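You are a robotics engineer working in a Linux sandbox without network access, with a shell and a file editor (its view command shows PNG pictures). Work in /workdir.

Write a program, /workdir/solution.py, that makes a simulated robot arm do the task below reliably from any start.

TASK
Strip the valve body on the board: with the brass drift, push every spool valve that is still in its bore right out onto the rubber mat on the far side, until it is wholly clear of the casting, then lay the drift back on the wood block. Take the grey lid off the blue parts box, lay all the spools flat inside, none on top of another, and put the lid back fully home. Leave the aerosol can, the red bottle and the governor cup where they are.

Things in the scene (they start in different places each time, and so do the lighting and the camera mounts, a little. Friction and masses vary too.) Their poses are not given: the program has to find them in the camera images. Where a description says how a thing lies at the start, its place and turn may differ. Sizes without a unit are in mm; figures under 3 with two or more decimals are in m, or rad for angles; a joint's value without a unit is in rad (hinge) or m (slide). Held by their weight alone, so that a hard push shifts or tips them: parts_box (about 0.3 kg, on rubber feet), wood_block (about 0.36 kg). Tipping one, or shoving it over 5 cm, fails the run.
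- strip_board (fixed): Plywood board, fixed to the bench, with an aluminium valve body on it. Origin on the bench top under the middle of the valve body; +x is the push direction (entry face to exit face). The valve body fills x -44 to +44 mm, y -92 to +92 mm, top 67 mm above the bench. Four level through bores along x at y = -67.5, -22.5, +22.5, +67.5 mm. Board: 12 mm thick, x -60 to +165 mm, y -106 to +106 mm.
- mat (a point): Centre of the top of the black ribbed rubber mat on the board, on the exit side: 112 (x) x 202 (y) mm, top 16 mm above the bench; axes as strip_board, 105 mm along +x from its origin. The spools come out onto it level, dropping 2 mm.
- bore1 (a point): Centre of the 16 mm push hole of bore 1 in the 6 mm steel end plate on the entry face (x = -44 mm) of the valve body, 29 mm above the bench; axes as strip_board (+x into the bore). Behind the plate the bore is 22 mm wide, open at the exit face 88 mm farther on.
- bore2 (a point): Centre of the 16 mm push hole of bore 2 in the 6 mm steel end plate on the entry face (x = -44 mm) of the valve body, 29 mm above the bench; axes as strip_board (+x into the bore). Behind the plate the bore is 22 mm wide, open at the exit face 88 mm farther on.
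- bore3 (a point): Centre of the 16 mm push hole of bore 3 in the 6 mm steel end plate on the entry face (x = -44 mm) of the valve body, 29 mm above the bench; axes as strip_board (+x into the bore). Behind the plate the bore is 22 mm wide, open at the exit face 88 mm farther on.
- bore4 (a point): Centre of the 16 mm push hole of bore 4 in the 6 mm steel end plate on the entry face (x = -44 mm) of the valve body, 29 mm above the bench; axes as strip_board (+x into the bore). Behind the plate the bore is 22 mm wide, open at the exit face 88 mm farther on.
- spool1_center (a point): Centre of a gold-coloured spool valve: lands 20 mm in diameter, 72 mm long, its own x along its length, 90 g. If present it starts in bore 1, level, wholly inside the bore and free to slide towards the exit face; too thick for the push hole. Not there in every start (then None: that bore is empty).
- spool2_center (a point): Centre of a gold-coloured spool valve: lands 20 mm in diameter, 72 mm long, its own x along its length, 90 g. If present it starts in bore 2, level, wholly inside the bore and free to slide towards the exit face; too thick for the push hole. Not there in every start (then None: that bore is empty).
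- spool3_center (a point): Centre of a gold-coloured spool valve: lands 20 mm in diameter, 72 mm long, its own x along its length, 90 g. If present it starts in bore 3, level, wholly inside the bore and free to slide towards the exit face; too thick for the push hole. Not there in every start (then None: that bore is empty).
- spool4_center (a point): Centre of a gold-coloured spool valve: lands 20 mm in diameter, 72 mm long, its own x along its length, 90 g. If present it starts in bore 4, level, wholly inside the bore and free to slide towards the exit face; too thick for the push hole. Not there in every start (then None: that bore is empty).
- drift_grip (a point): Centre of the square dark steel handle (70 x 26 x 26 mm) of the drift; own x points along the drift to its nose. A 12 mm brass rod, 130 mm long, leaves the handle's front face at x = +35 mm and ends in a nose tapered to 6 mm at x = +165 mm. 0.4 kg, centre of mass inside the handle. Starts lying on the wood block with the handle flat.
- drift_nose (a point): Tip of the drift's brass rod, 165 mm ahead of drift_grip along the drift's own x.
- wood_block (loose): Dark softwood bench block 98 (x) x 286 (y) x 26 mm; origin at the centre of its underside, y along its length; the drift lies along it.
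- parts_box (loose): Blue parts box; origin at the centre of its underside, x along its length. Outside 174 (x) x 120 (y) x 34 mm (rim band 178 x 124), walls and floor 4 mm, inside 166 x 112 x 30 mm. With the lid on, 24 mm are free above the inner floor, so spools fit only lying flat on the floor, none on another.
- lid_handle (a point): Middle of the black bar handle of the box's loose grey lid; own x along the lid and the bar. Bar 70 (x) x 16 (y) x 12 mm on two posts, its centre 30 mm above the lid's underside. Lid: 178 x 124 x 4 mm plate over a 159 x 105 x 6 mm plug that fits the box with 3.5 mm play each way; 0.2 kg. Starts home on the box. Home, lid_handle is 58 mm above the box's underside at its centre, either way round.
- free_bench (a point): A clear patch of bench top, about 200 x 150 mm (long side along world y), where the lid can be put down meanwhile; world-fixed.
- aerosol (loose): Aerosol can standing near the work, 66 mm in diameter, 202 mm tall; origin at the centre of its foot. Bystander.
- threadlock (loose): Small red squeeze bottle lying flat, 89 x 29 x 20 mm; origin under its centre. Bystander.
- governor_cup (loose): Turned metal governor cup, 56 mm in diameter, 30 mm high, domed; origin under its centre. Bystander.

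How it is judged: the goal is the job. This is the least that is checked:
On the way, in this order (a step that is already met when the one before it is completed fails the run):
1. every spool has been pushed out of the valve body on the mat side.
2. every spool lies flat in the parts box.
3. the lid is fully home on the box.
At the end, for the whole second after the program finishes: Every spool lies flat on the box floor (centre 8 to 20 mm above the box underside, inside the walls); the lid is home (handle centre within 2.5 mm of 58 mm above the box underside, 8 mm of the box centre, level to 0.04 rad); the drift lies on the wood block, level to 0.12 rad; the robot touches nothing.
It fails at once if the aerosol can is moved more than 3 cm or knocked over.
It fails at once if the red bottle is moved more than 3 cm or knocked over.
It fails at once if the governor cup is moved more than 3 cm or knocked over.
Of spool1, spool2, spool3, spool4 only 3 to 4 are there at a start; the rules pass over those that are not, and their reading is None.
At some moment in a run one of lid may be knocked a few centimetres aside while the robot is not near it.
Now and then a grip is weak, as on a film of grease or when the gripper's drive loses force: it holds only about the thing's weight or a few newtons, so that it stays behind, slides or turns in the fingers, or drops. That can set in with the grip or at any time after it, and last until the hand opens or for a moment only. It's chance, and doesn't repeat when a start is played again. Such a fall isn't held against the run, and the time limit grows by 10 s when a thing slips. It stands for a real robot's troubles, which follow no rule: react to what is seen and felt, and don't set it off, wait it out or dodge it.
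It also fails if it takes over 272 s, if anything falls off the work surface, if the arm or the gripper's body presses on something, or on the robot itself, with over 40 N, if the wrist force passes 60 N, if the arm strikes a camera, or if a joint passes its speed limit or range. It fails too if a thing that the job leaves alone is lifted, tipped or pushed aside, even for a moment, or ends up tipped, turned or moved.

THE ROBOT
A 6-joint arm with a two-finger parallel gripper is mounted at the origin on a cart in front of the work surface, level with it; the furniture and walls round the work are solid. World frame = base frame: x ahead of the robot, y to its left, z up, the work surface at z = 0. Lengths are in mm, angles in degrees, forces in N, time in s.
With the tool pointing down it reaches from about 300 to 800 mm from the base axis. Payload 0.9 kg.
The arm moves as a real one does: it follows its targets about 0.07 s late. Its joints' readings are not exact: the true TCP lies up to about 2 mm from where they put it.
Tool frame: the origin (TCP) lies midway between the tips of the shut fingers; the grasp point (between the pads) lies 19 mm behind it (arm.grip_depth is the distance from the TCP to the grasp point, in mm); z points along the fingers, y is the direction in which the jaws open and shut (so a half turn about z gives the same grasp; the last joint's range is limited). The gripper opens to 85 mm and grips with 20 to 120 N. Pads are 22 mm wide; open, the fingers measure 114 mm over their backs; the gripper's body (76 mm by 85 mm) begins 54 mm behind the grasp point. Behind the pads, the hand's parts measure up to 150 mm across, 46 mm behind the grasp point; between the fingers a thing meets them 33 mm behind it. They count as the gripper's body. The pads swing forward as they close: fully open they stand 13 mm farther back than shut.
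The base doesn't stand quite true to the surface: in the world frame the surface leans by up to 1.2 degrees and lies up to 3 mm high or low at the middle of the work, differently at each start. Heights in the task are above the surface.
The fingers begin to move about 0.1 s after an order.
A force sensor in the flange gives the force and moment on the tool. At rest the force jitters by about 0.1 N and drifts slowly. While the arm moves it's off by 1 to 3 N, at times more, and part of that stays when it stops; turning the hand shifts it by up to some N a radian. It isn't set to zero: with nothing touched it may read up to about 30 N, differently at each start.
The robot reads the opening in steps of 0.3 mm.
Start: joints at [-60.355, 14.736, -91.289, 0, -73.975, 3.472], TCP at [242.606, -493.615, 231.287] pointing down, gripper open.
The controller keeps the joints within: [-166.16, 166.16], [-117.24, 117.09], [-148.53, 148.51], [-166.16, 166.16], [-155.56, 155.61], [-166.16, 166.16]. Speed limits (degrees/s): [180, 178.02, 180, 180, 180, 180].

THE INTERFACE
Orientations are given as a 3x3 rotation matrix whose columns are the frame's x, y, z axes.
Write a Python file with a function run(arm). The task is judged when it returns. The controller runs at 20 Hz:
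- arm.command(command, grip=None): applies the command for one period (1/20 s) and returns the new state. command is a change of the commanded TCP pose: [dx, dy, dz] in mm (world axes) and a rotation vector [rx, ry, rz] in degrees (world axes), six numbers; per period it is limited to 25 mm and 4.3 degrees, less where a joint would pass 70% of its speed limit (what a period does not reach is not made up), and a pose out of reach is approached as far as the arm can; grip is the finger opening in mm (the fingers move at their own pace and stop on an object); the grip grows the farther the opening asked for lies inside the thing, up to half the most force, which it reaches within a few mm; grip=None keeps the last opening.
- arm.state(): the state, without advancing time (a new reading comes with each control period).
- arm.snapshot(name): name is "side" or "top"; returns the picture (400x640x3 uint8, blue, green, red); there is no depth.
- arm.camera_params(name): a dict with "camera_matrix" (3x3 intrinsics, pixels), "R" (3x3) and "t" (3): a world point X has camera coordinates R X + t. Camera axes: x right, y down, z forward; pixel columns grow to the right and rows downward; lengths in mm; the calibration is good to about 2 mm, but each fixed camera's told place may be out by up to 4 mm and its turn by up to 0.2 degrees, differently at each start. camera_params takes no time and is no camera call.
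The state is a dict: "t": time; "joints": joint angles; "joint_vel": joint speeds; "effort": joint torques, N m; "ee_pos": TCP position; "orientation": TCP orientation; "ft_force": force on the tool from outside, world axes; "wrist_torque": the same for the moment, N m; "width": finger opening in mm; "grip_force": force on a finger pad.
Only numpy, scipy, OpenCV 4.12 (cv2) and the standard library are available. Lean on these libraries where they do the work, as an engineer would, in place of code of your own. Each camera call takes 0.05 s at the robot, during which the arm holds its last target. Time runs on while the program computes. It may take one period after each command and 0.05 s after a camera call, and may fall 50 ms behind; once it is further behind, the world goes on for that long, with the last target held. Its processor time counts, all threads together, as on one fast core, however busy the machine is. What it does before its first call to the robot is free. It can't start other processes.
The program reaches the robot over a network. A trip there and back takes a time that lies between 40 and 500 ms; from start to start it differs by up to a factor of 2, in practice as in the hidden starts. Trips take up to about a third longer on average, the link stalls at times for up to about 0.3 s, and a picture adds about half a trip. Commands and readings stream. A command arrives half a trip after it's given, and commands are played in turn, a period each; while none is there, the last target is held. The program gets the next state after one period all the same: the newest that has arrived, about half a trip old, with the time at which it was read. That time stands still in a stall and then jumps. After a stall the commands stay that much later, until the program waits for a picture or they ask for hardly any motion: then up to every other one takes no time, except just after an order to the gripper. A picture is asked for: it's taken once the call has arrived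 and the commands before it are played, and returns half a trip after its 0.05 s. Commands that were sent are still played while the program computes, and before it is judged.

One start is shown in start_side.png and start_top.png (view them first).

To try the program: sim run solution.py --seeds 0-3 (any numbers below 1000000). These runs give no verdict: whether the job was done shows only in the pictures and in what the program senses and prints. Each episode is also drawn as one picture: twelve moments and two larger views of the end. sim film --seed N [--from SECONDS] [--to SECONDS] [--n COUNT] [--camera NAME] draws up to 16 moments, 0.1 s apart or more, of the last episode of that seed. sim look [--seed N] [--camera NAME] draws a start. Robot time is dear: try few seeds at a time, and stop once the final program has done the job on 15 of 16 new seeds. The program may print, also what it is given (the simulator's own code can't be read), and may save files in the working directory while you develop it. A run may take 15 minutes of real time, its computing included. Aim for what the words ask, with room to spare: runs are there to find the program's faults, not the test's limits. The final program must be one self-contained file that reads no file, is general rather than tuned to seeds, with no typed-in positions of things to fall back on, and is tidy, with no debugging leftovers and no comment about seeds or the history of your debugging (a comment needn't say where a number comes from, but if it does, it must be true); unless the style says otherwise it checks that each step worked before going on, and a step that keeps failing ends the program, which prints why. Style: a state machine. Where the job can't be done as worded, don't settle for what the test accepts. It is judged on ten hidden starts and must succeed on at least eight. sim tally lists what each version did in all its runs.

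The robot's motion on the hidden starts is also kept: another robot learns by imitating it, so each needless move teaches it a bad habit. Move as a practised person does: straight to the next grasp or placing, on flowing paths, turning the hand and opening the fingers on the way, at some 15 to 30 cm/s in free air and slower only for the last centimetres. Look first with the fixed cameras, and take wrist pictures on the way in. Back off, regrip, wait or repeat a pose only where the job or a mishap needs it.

View /workdir/start_side.png

View /workdir/start_top.png

```bash
cd /workdir; ls -la; sim --help; sim run --help; sim look --help; sim film --help; nproc; python3 -c "import sys;print(sys.version)"; pip list 2>/dev/null
```

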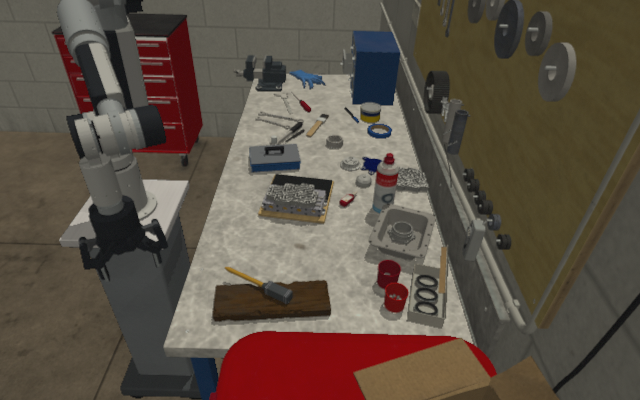

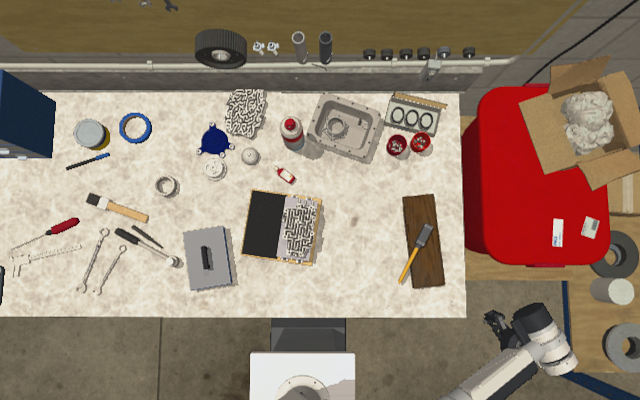

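```text
total 712
drwxr-xr-x  3 agent agent   4096 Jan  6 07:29 .
drwxr-xr-x 23 root  root    4096 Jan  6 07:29 ..
drwxr-xr-x  2 agent agent   4096 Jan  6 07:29 pics
-rw-r--r--  1 agent agent 331456 Jan  1  1970 start_side.png
-rw-r--r--  1 agent agent 384182 Jan  1  1970 start_top.png
usage: sim [-h] {run,look,film,tally} ...

positional arguments:
  {run,look,film,tally}

options:
  -h, --help            show this help message and exit
usage: sim run [-h] [--seeds SEEDS] [--film] program

positional arguments:
  program

options:
  -h, --help     show this help message and exit
  --seeds SEEDS
  --film
usage: sim look [-h] [--seed SEED] [--camera CAMERA]

options:
  -h, --help       show this help message and exit
  --seed SEED
  --camera CAMERA
usage: sim film [-h] [--seed SEED] [--from START] [--to STOP] [--n N]
                [--camera CAMERA]

options:
  -h, --help       show this help message and exit
  --seed SEED
  --from START
  --to STOP
  --n N
  --camera CAMERA
4
3.13.15 (main, Aug  5 2026, 12:25:43) [GCC 15.3.0]
```

```bash
cd /workdir; mkdir -p dev data; cat > dev/probe.py <<'E'
import numpy as np, cv2, pickle, time, os
def run(arm):
    s=arm.state(); print(s); print([a for a in dir(arm) if not a.startswith('_')], arm.grip_depth)
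    d={}
    for n in ('top','side'):
        d[n]=[arm.snapshot(n) for i in range(2)]; d[n+'_p']=arm.camera_params(n); print(d[n+'_p'], arm.state()['t'])
    for i in range(6):
        print(arm.command([0]*6)['t'])
    pickle.dump(d,open('data/start_%d.pkl'%int(time.time()*1000),'wb'))
E
time sim run dev/probe.py --seeds 0-1; ls data pics; sim look --seed 2; sim tally
```

```text
seed 0: ran (2.53 s)
  peaks (forces smoothed over 0.04 s; joint_speed as a share of its limit): {'wrist_N': 0.07, 'joint_speed': 0.0}
  printed:
    {'t': 0.0, 'joints': array([-6.03553566e+01,  1.47622815e+01, -9.13264656e+01,  4.10537063e-03,
           -7.39746922e+01,  3.47161360e+00]), 'joint_vel': array([ 0.11825009, -0.05059534, -0.23221921, -0.08969132, -0.12342378,
           -0.01081569]), 'effort': array([-1.36632238e-01, -2.03714739e+01,  1.67859050e+01, -5.89549899e-01,
            1.24502861e-02,  1.64120128e-03]), 'ee_pos': array([ 242.47544804, -493.34232055,  230.74892715]), 'orientation': array([[ 4.41065390e-01, -8.97474837e-01, -4.87800139e-04],
           [-8.97474284e-01, -4.41065660e-01,  9.96361836e-04],
           [-1.10936157e-03, -1.67264158e-06, -9.99999385e-01]]), 'ft_force': array([  6.62944792,  12.22361363, -20.44149671]), 'wrist_torque': array([ 0.38048887, -0.03442478,  0.10345883]), 'grip_force': 0.0, 'width': 85.34599999999999}
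    ['IKError', 'camera_params', 'command', 'grip_depth', 'snapshot', 'state'] 18.700000000000003
    {'camera_matrix': array([[444.48250638,   0.        , 317.70278556],
           [  0.        , 444.48250638, 208.00365994],
           [  0.        ,   0.        ,   1.        ]]), 'R': array([[ 0.00406986, -0.99995126, -0.00899529],
           [-0.99265912, -0.00295251, -0.12090968],
           [ 0.12087723,  0.00942134, -0.99262276]]), 't': array([ -41.65175426,  605.59509373, 1309.73122593])} 0.3833
    {'camera_matrix': array([[435.23291685,   0.        , 316.77106244],
           [  0.        , 435.23291685, 206.18238173],
           [  0.        ,   0.        ,   1.        ]]), 'R': array([[ 0.99963288, -0.02007384, -0.01819751],
           [-0.02665919, -0.60881419, -0.79286479],
           [ 0.00483694,  0.79305884, -0.60912583]]), 't': array([-583.57410457,   31.24753633, 1398.28954796])} 0.8167
    0.8583
    0.9167
    0.9667
    1.0167
    1.0667
    1.1167
seed 1: ran (2.22 s)
  peaks (forces smoothed over 0.04 s; joint_speed as a share of its limit): {'wrist_N': 0.02, 'joint_speed': 0.0}
  printed:
    {'t': 0.0, 'joints': array([-6.03557875e+01,  1.47625701e+01, -9.13276509e+01,  3.60719230e-03,
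           -7.39745784e+01,  3.47223611e+00]), 'joint_vel': array([-0.04240009,  0.04296729, -0.19462801, -0.00904147,  0.24022294,
            0.17104725]), 'effort': array([ 2.92963709e-01, -2.04375914e+01,  1.28990318e+01, -5.49988694e-01,
            1.07692706e-02,  3.81098146e-03]), 'ee_pos': array([ 242.46529719, -493.33802844,  230.73735446]), 'orientation': array([[ 4.41051031e-01, -8.97481883e-01, -5.06797314e-04],
           [-8.97481312e-01, -4.41051322e-01,  1.01286369e-03],
           [-1.13255043e-03,  8.11654414e-06, -9.99999359e-01]]), 'ft_force': array([  1.67713685, -12.02258659,  -5.28108474]), 'wrist_torque': array([ 0.03077416,  0.01007156, -0.00351568]), 'grip_force': 0.0, 'width': 85.34599999999999}
    ['IKError', 'camera_params', 'command', 'grip_depth', 'snapshot', 'state'] 18.700000000000003
    {'camera_matrix': array([[444.48250638,   0.        , 317.70278556],
           [  0.        , 444.48250638, 208.00365994],
           [  0.        ,   0.        ,   1.        ]]), 'R': array([[-0.01919074, -0.99978747,  0.00753242],
           [-0.99660438,  0.0185252 , -0.080228  ],
           [ 0.08007141, -0.00904648, -0.99674808]]), 't': array([ -48.19937851,  576.57242064, 1326.98774222])} 0.25
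    {'camera_matrix': array([[435.23291685,   0.        , 316.77106244],
           [  0.        , 435.23291685, 206.18238173],
           [  0.        ,   0.        ,   1.        ]]), 'R': array([[ 0.99967702,  0.00283242, -0.02525549],
           [-0.0175444 , -0.64205373, -0.76645887],
           [-0.01838631,  0.76665441, -0.64179666]]), 't': array([-583.57371579,    2.3353168 , 1420.30145129])} 0.5417
    0.5917
    0.6417
    0.7
    0.7417
    0.7917
    0.85
seed 0 drawn, picture: /workdir/pics/film_2_0.png
seed 1 drawn, picture: /workdir/pics/film_2_1.png
2 run
data:
start_1799220710218.pkl
start_1799220710338.pkl

pics:
film_2_0.png
film_2_1.png
picture: /workdir/pics/look_1.png
version 1, dev/probe.py: 2 runs, on seeds 0-1; peak wrist force 0 N, highest fall 0 mm, largest shift of a thing to be left alone 0 mm
The program as it stands hasn't run.

real	0m10.783s
user	0m0.022s
sys	0m0.006s
```

```bash
cd /workdir; cat > dev/probe.py <<'E'
import numpy as np, cv2, pickle, time, os
def run(arm):
    d={}
    for n in ('top','side'):
        d[n]=arm.snapshot(n); d[n+'_p']=arm.camera_params(n)
    k=len(os.listdir('data'))
    pickle.dump(d,open('data/s_%d.pkl'%int(abs(d['top_p']['t'][1])*1000),'wb')); print(int(abs(d['top_p']['t'][1])*1000))
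E
python3 - <<'E'
import pickle,glob,cv2,numpy as np
for i,f in enumerate(sorted(glob.glob('data/start*'))):
    d=pickle.load(open(f,'rb'))
    a,b=d['top']; print(np.std(a.astype(float)-b))
    cv2.imwrite(f'pics/t{i}.png',cv2.resize(a[130:330,150:480],None,fx=5,fy=5,interpolation=cv2.INTER_CUBIC))
    cv2.imwrite(f'pics/s{i}.png',cv2.resize(d['side'][0][120:350,170:460],None,fx=5,fy=5,interpolation=cv2.INTER_CUBIC))
E
```

View /workdir/pics/t0.png

View /workdir/pics/s0.png

View /workdir/pics/film_2_0.png

```text
1.1426622602540277
1.1759505875075587
```

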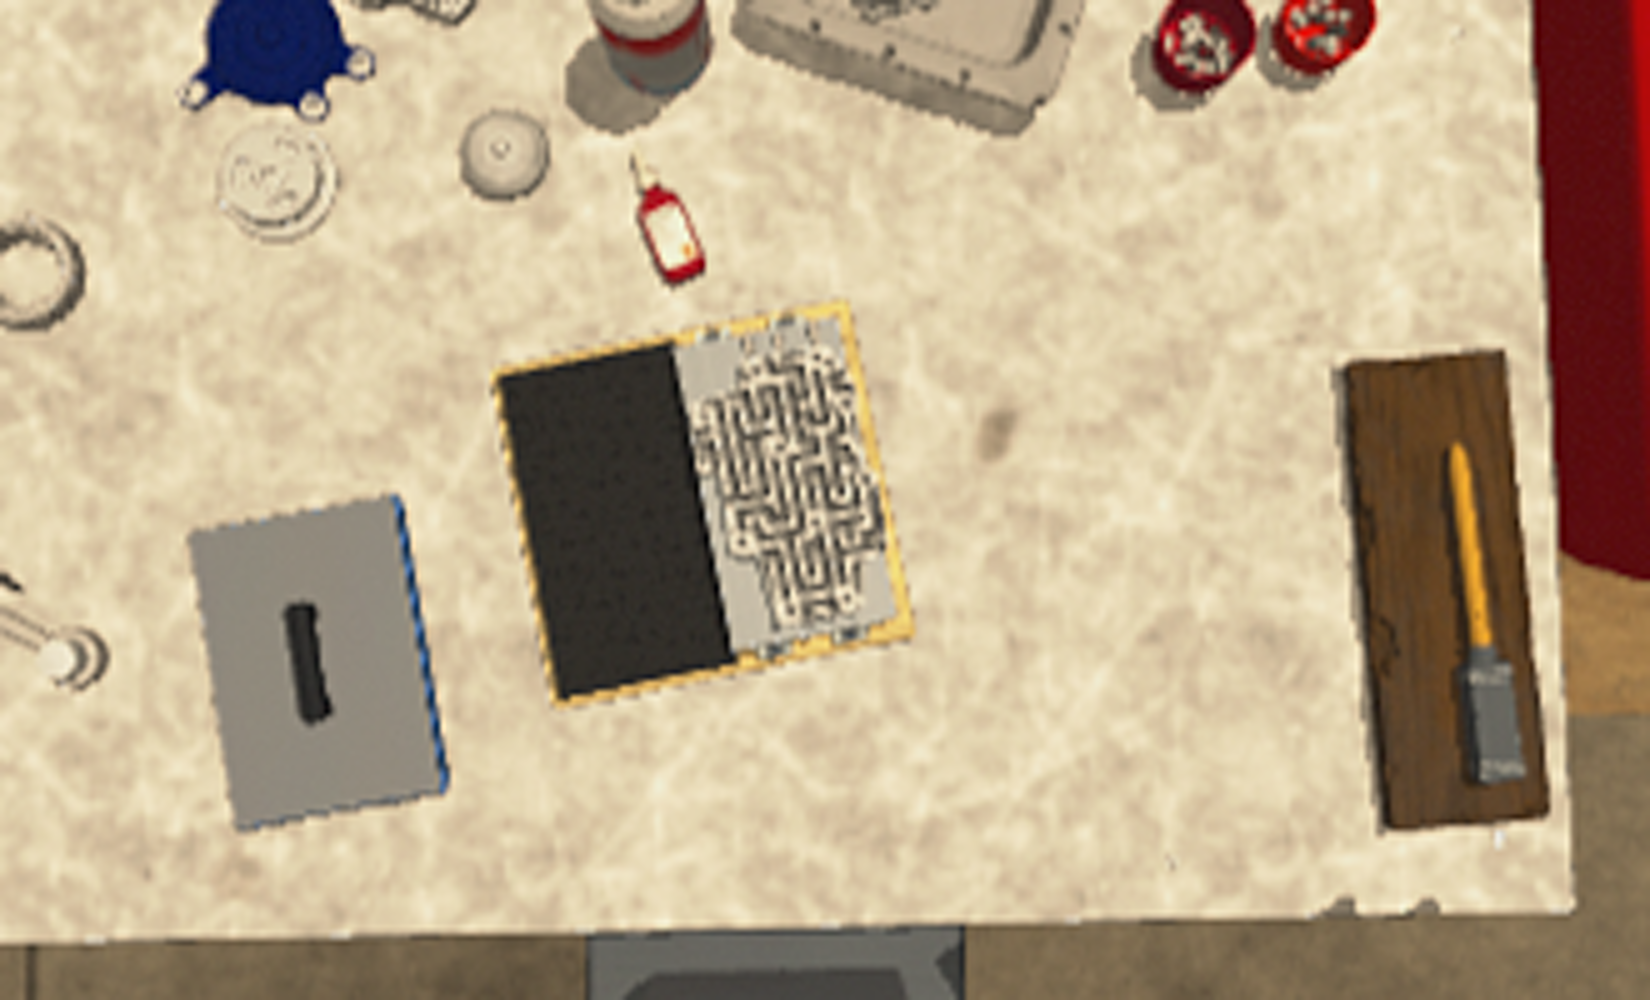

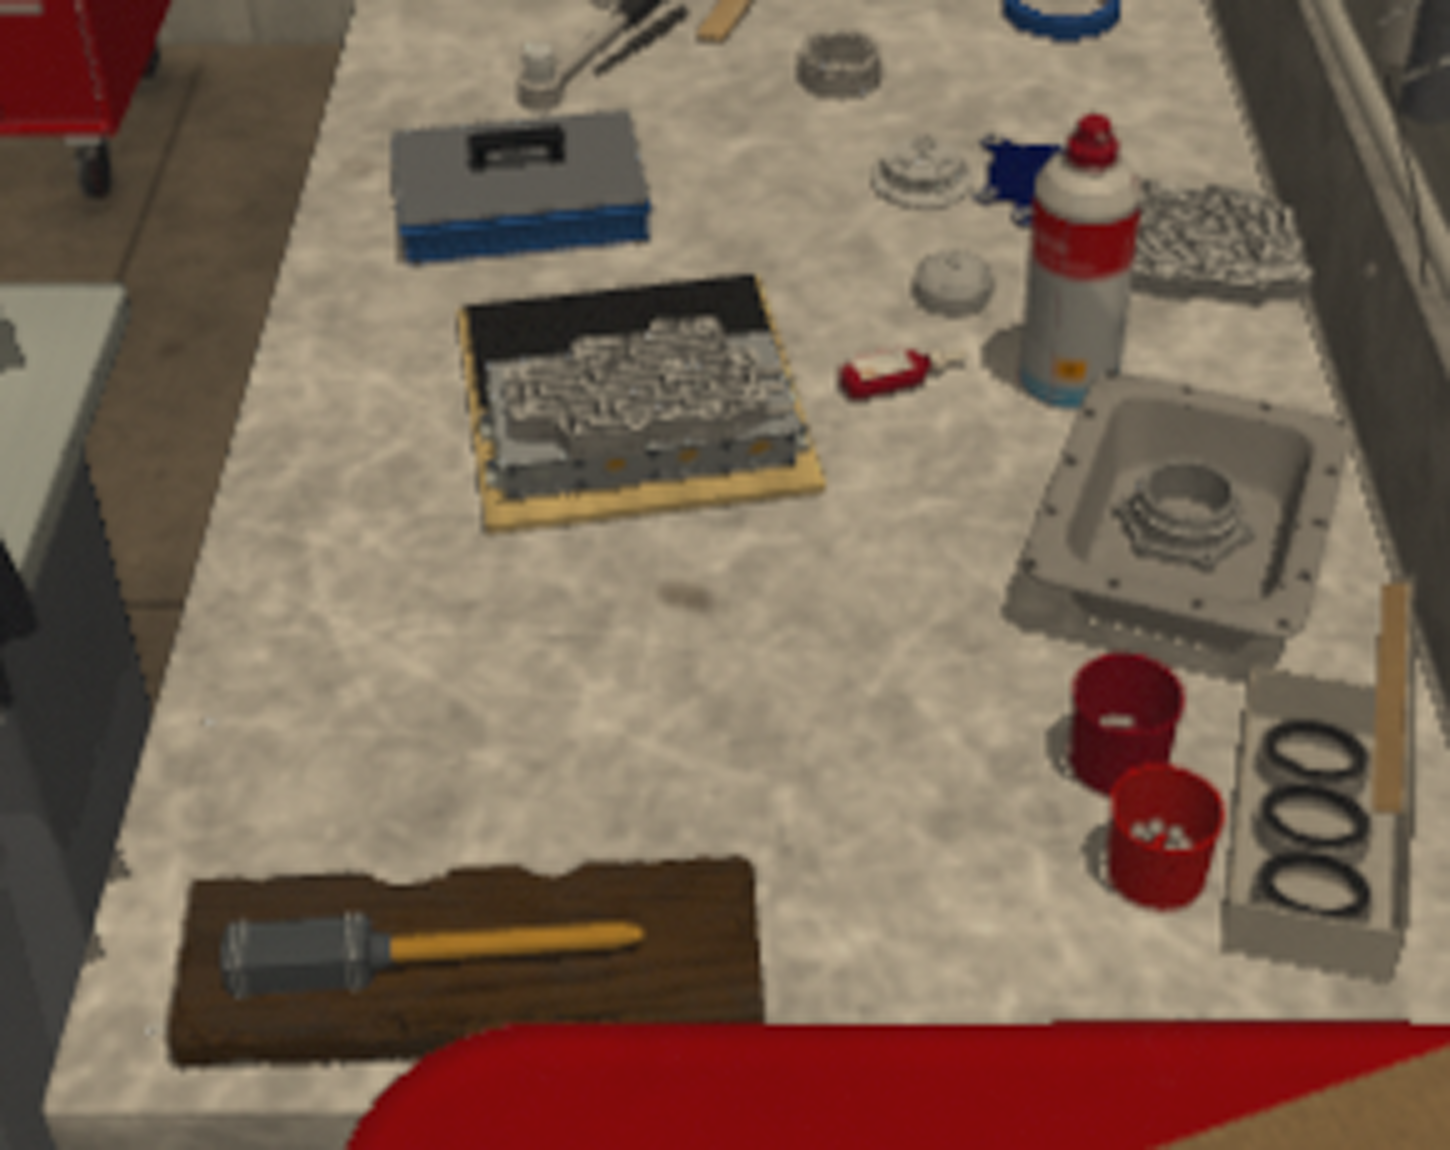

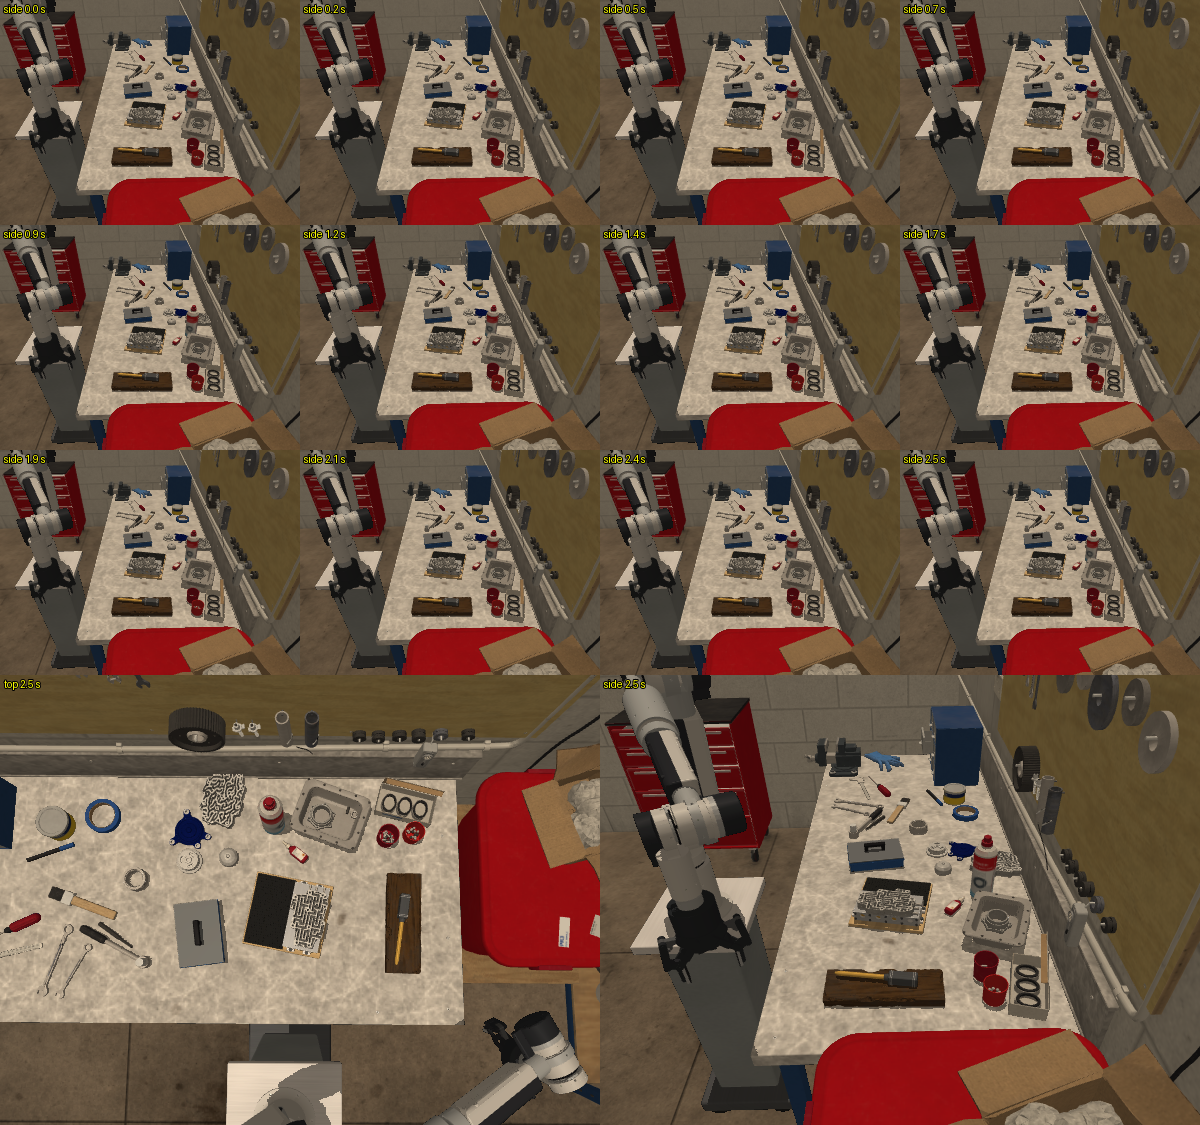

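```bash
cd /workdir; rm data/*; sim run dev/probe.py --seeds 0-15 > dev/probe.log; python3 - <<'E'
import re,os,pickle,cv2,numpy as np
t=open('dev/probe.log').read()
for s,k in re.findall(r'seed (\d+): ran.*?printed:\s+(\d+)',t,flags=re.S):
    os.rename(f'data/s_{k}.pkl',f'data/seed{s}.pkl')
D=[pickle.load(open(f'data/seed{i}.pkl','rb')) for i in range(16)]
T=[cv2.resize(d['top'][90:340,140:490],None,fx=1.4,fy=1.4,interpolation=cv2.INTER_CUBIC) for d in D]
cv2.imwrite('pics/a.png',np.vstack([np.hstack(T[i*4:i*4+4]) for i in range(4)]))
T=[cv2.resize(d['side'][110:360,150:480],None,fx=1.4,fy=1.4,interpolation=cv2.INTER_CUBIC) for d in D]
cv2.imwrite('pics/b.png',np.vstack([np.hstack(T[i*4:i*4+4]) for i in range(4)]))
for d in D: print([(-d[n]['R'].T@d[n]['t']).round() for n in('top_p','side_p')])
E
```

View /workdir/pics/a.png

View /workdir/pics/b.png

```text
[array([ 443.,  -52., 1373.]), array([  577., -1102.,   866.])]
[array([ 467.,  -47., 1369.]), array([  610., -1086.,   899.])]
[array([ 424.,  -74., 1393.]), array([  596., -1105.,   877.])]
[array([ 417.,  -63., 1384.]), array([  559., -1101.,   880.])]
[array([ 463.,  -45., 1369.]), array([  594., -1082.,   905.])]
[array([ 421.,  -73., 1393.]), array([  607., -1112.,   864.])]
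[array([ 449.,  -73., 1398.]), array([  594., -1102.,   896.])]
[array([ 434.,  -61., 1363.]), array([  571., -1126.,   852.])]
[array([ 429.,  -40., 1385.]), array([  612., -1081.,   892.])]
[array([ 435.,  -45., 1392.]), array([  608., -1106.,   889.])]
[array([ 452.,  -62., 1401.]), array([  604., -1080.,   867.])]
[array([ 412.,  -42., 1360.]), array([  575., -1089.,   882.])]
[array([ 408.,  -44., 1396.]), array([  589., -1096.,   904.])]
[array([ 460.,  -72., 1374.]), array([  614., -1114.,   872.])]
[array([ 408.,  -45., 1362.]), array([  602., -1071.,   886.])]
[array([ 418.,  -86., 1359.]), array([  607., -1123.,   873.])]
```

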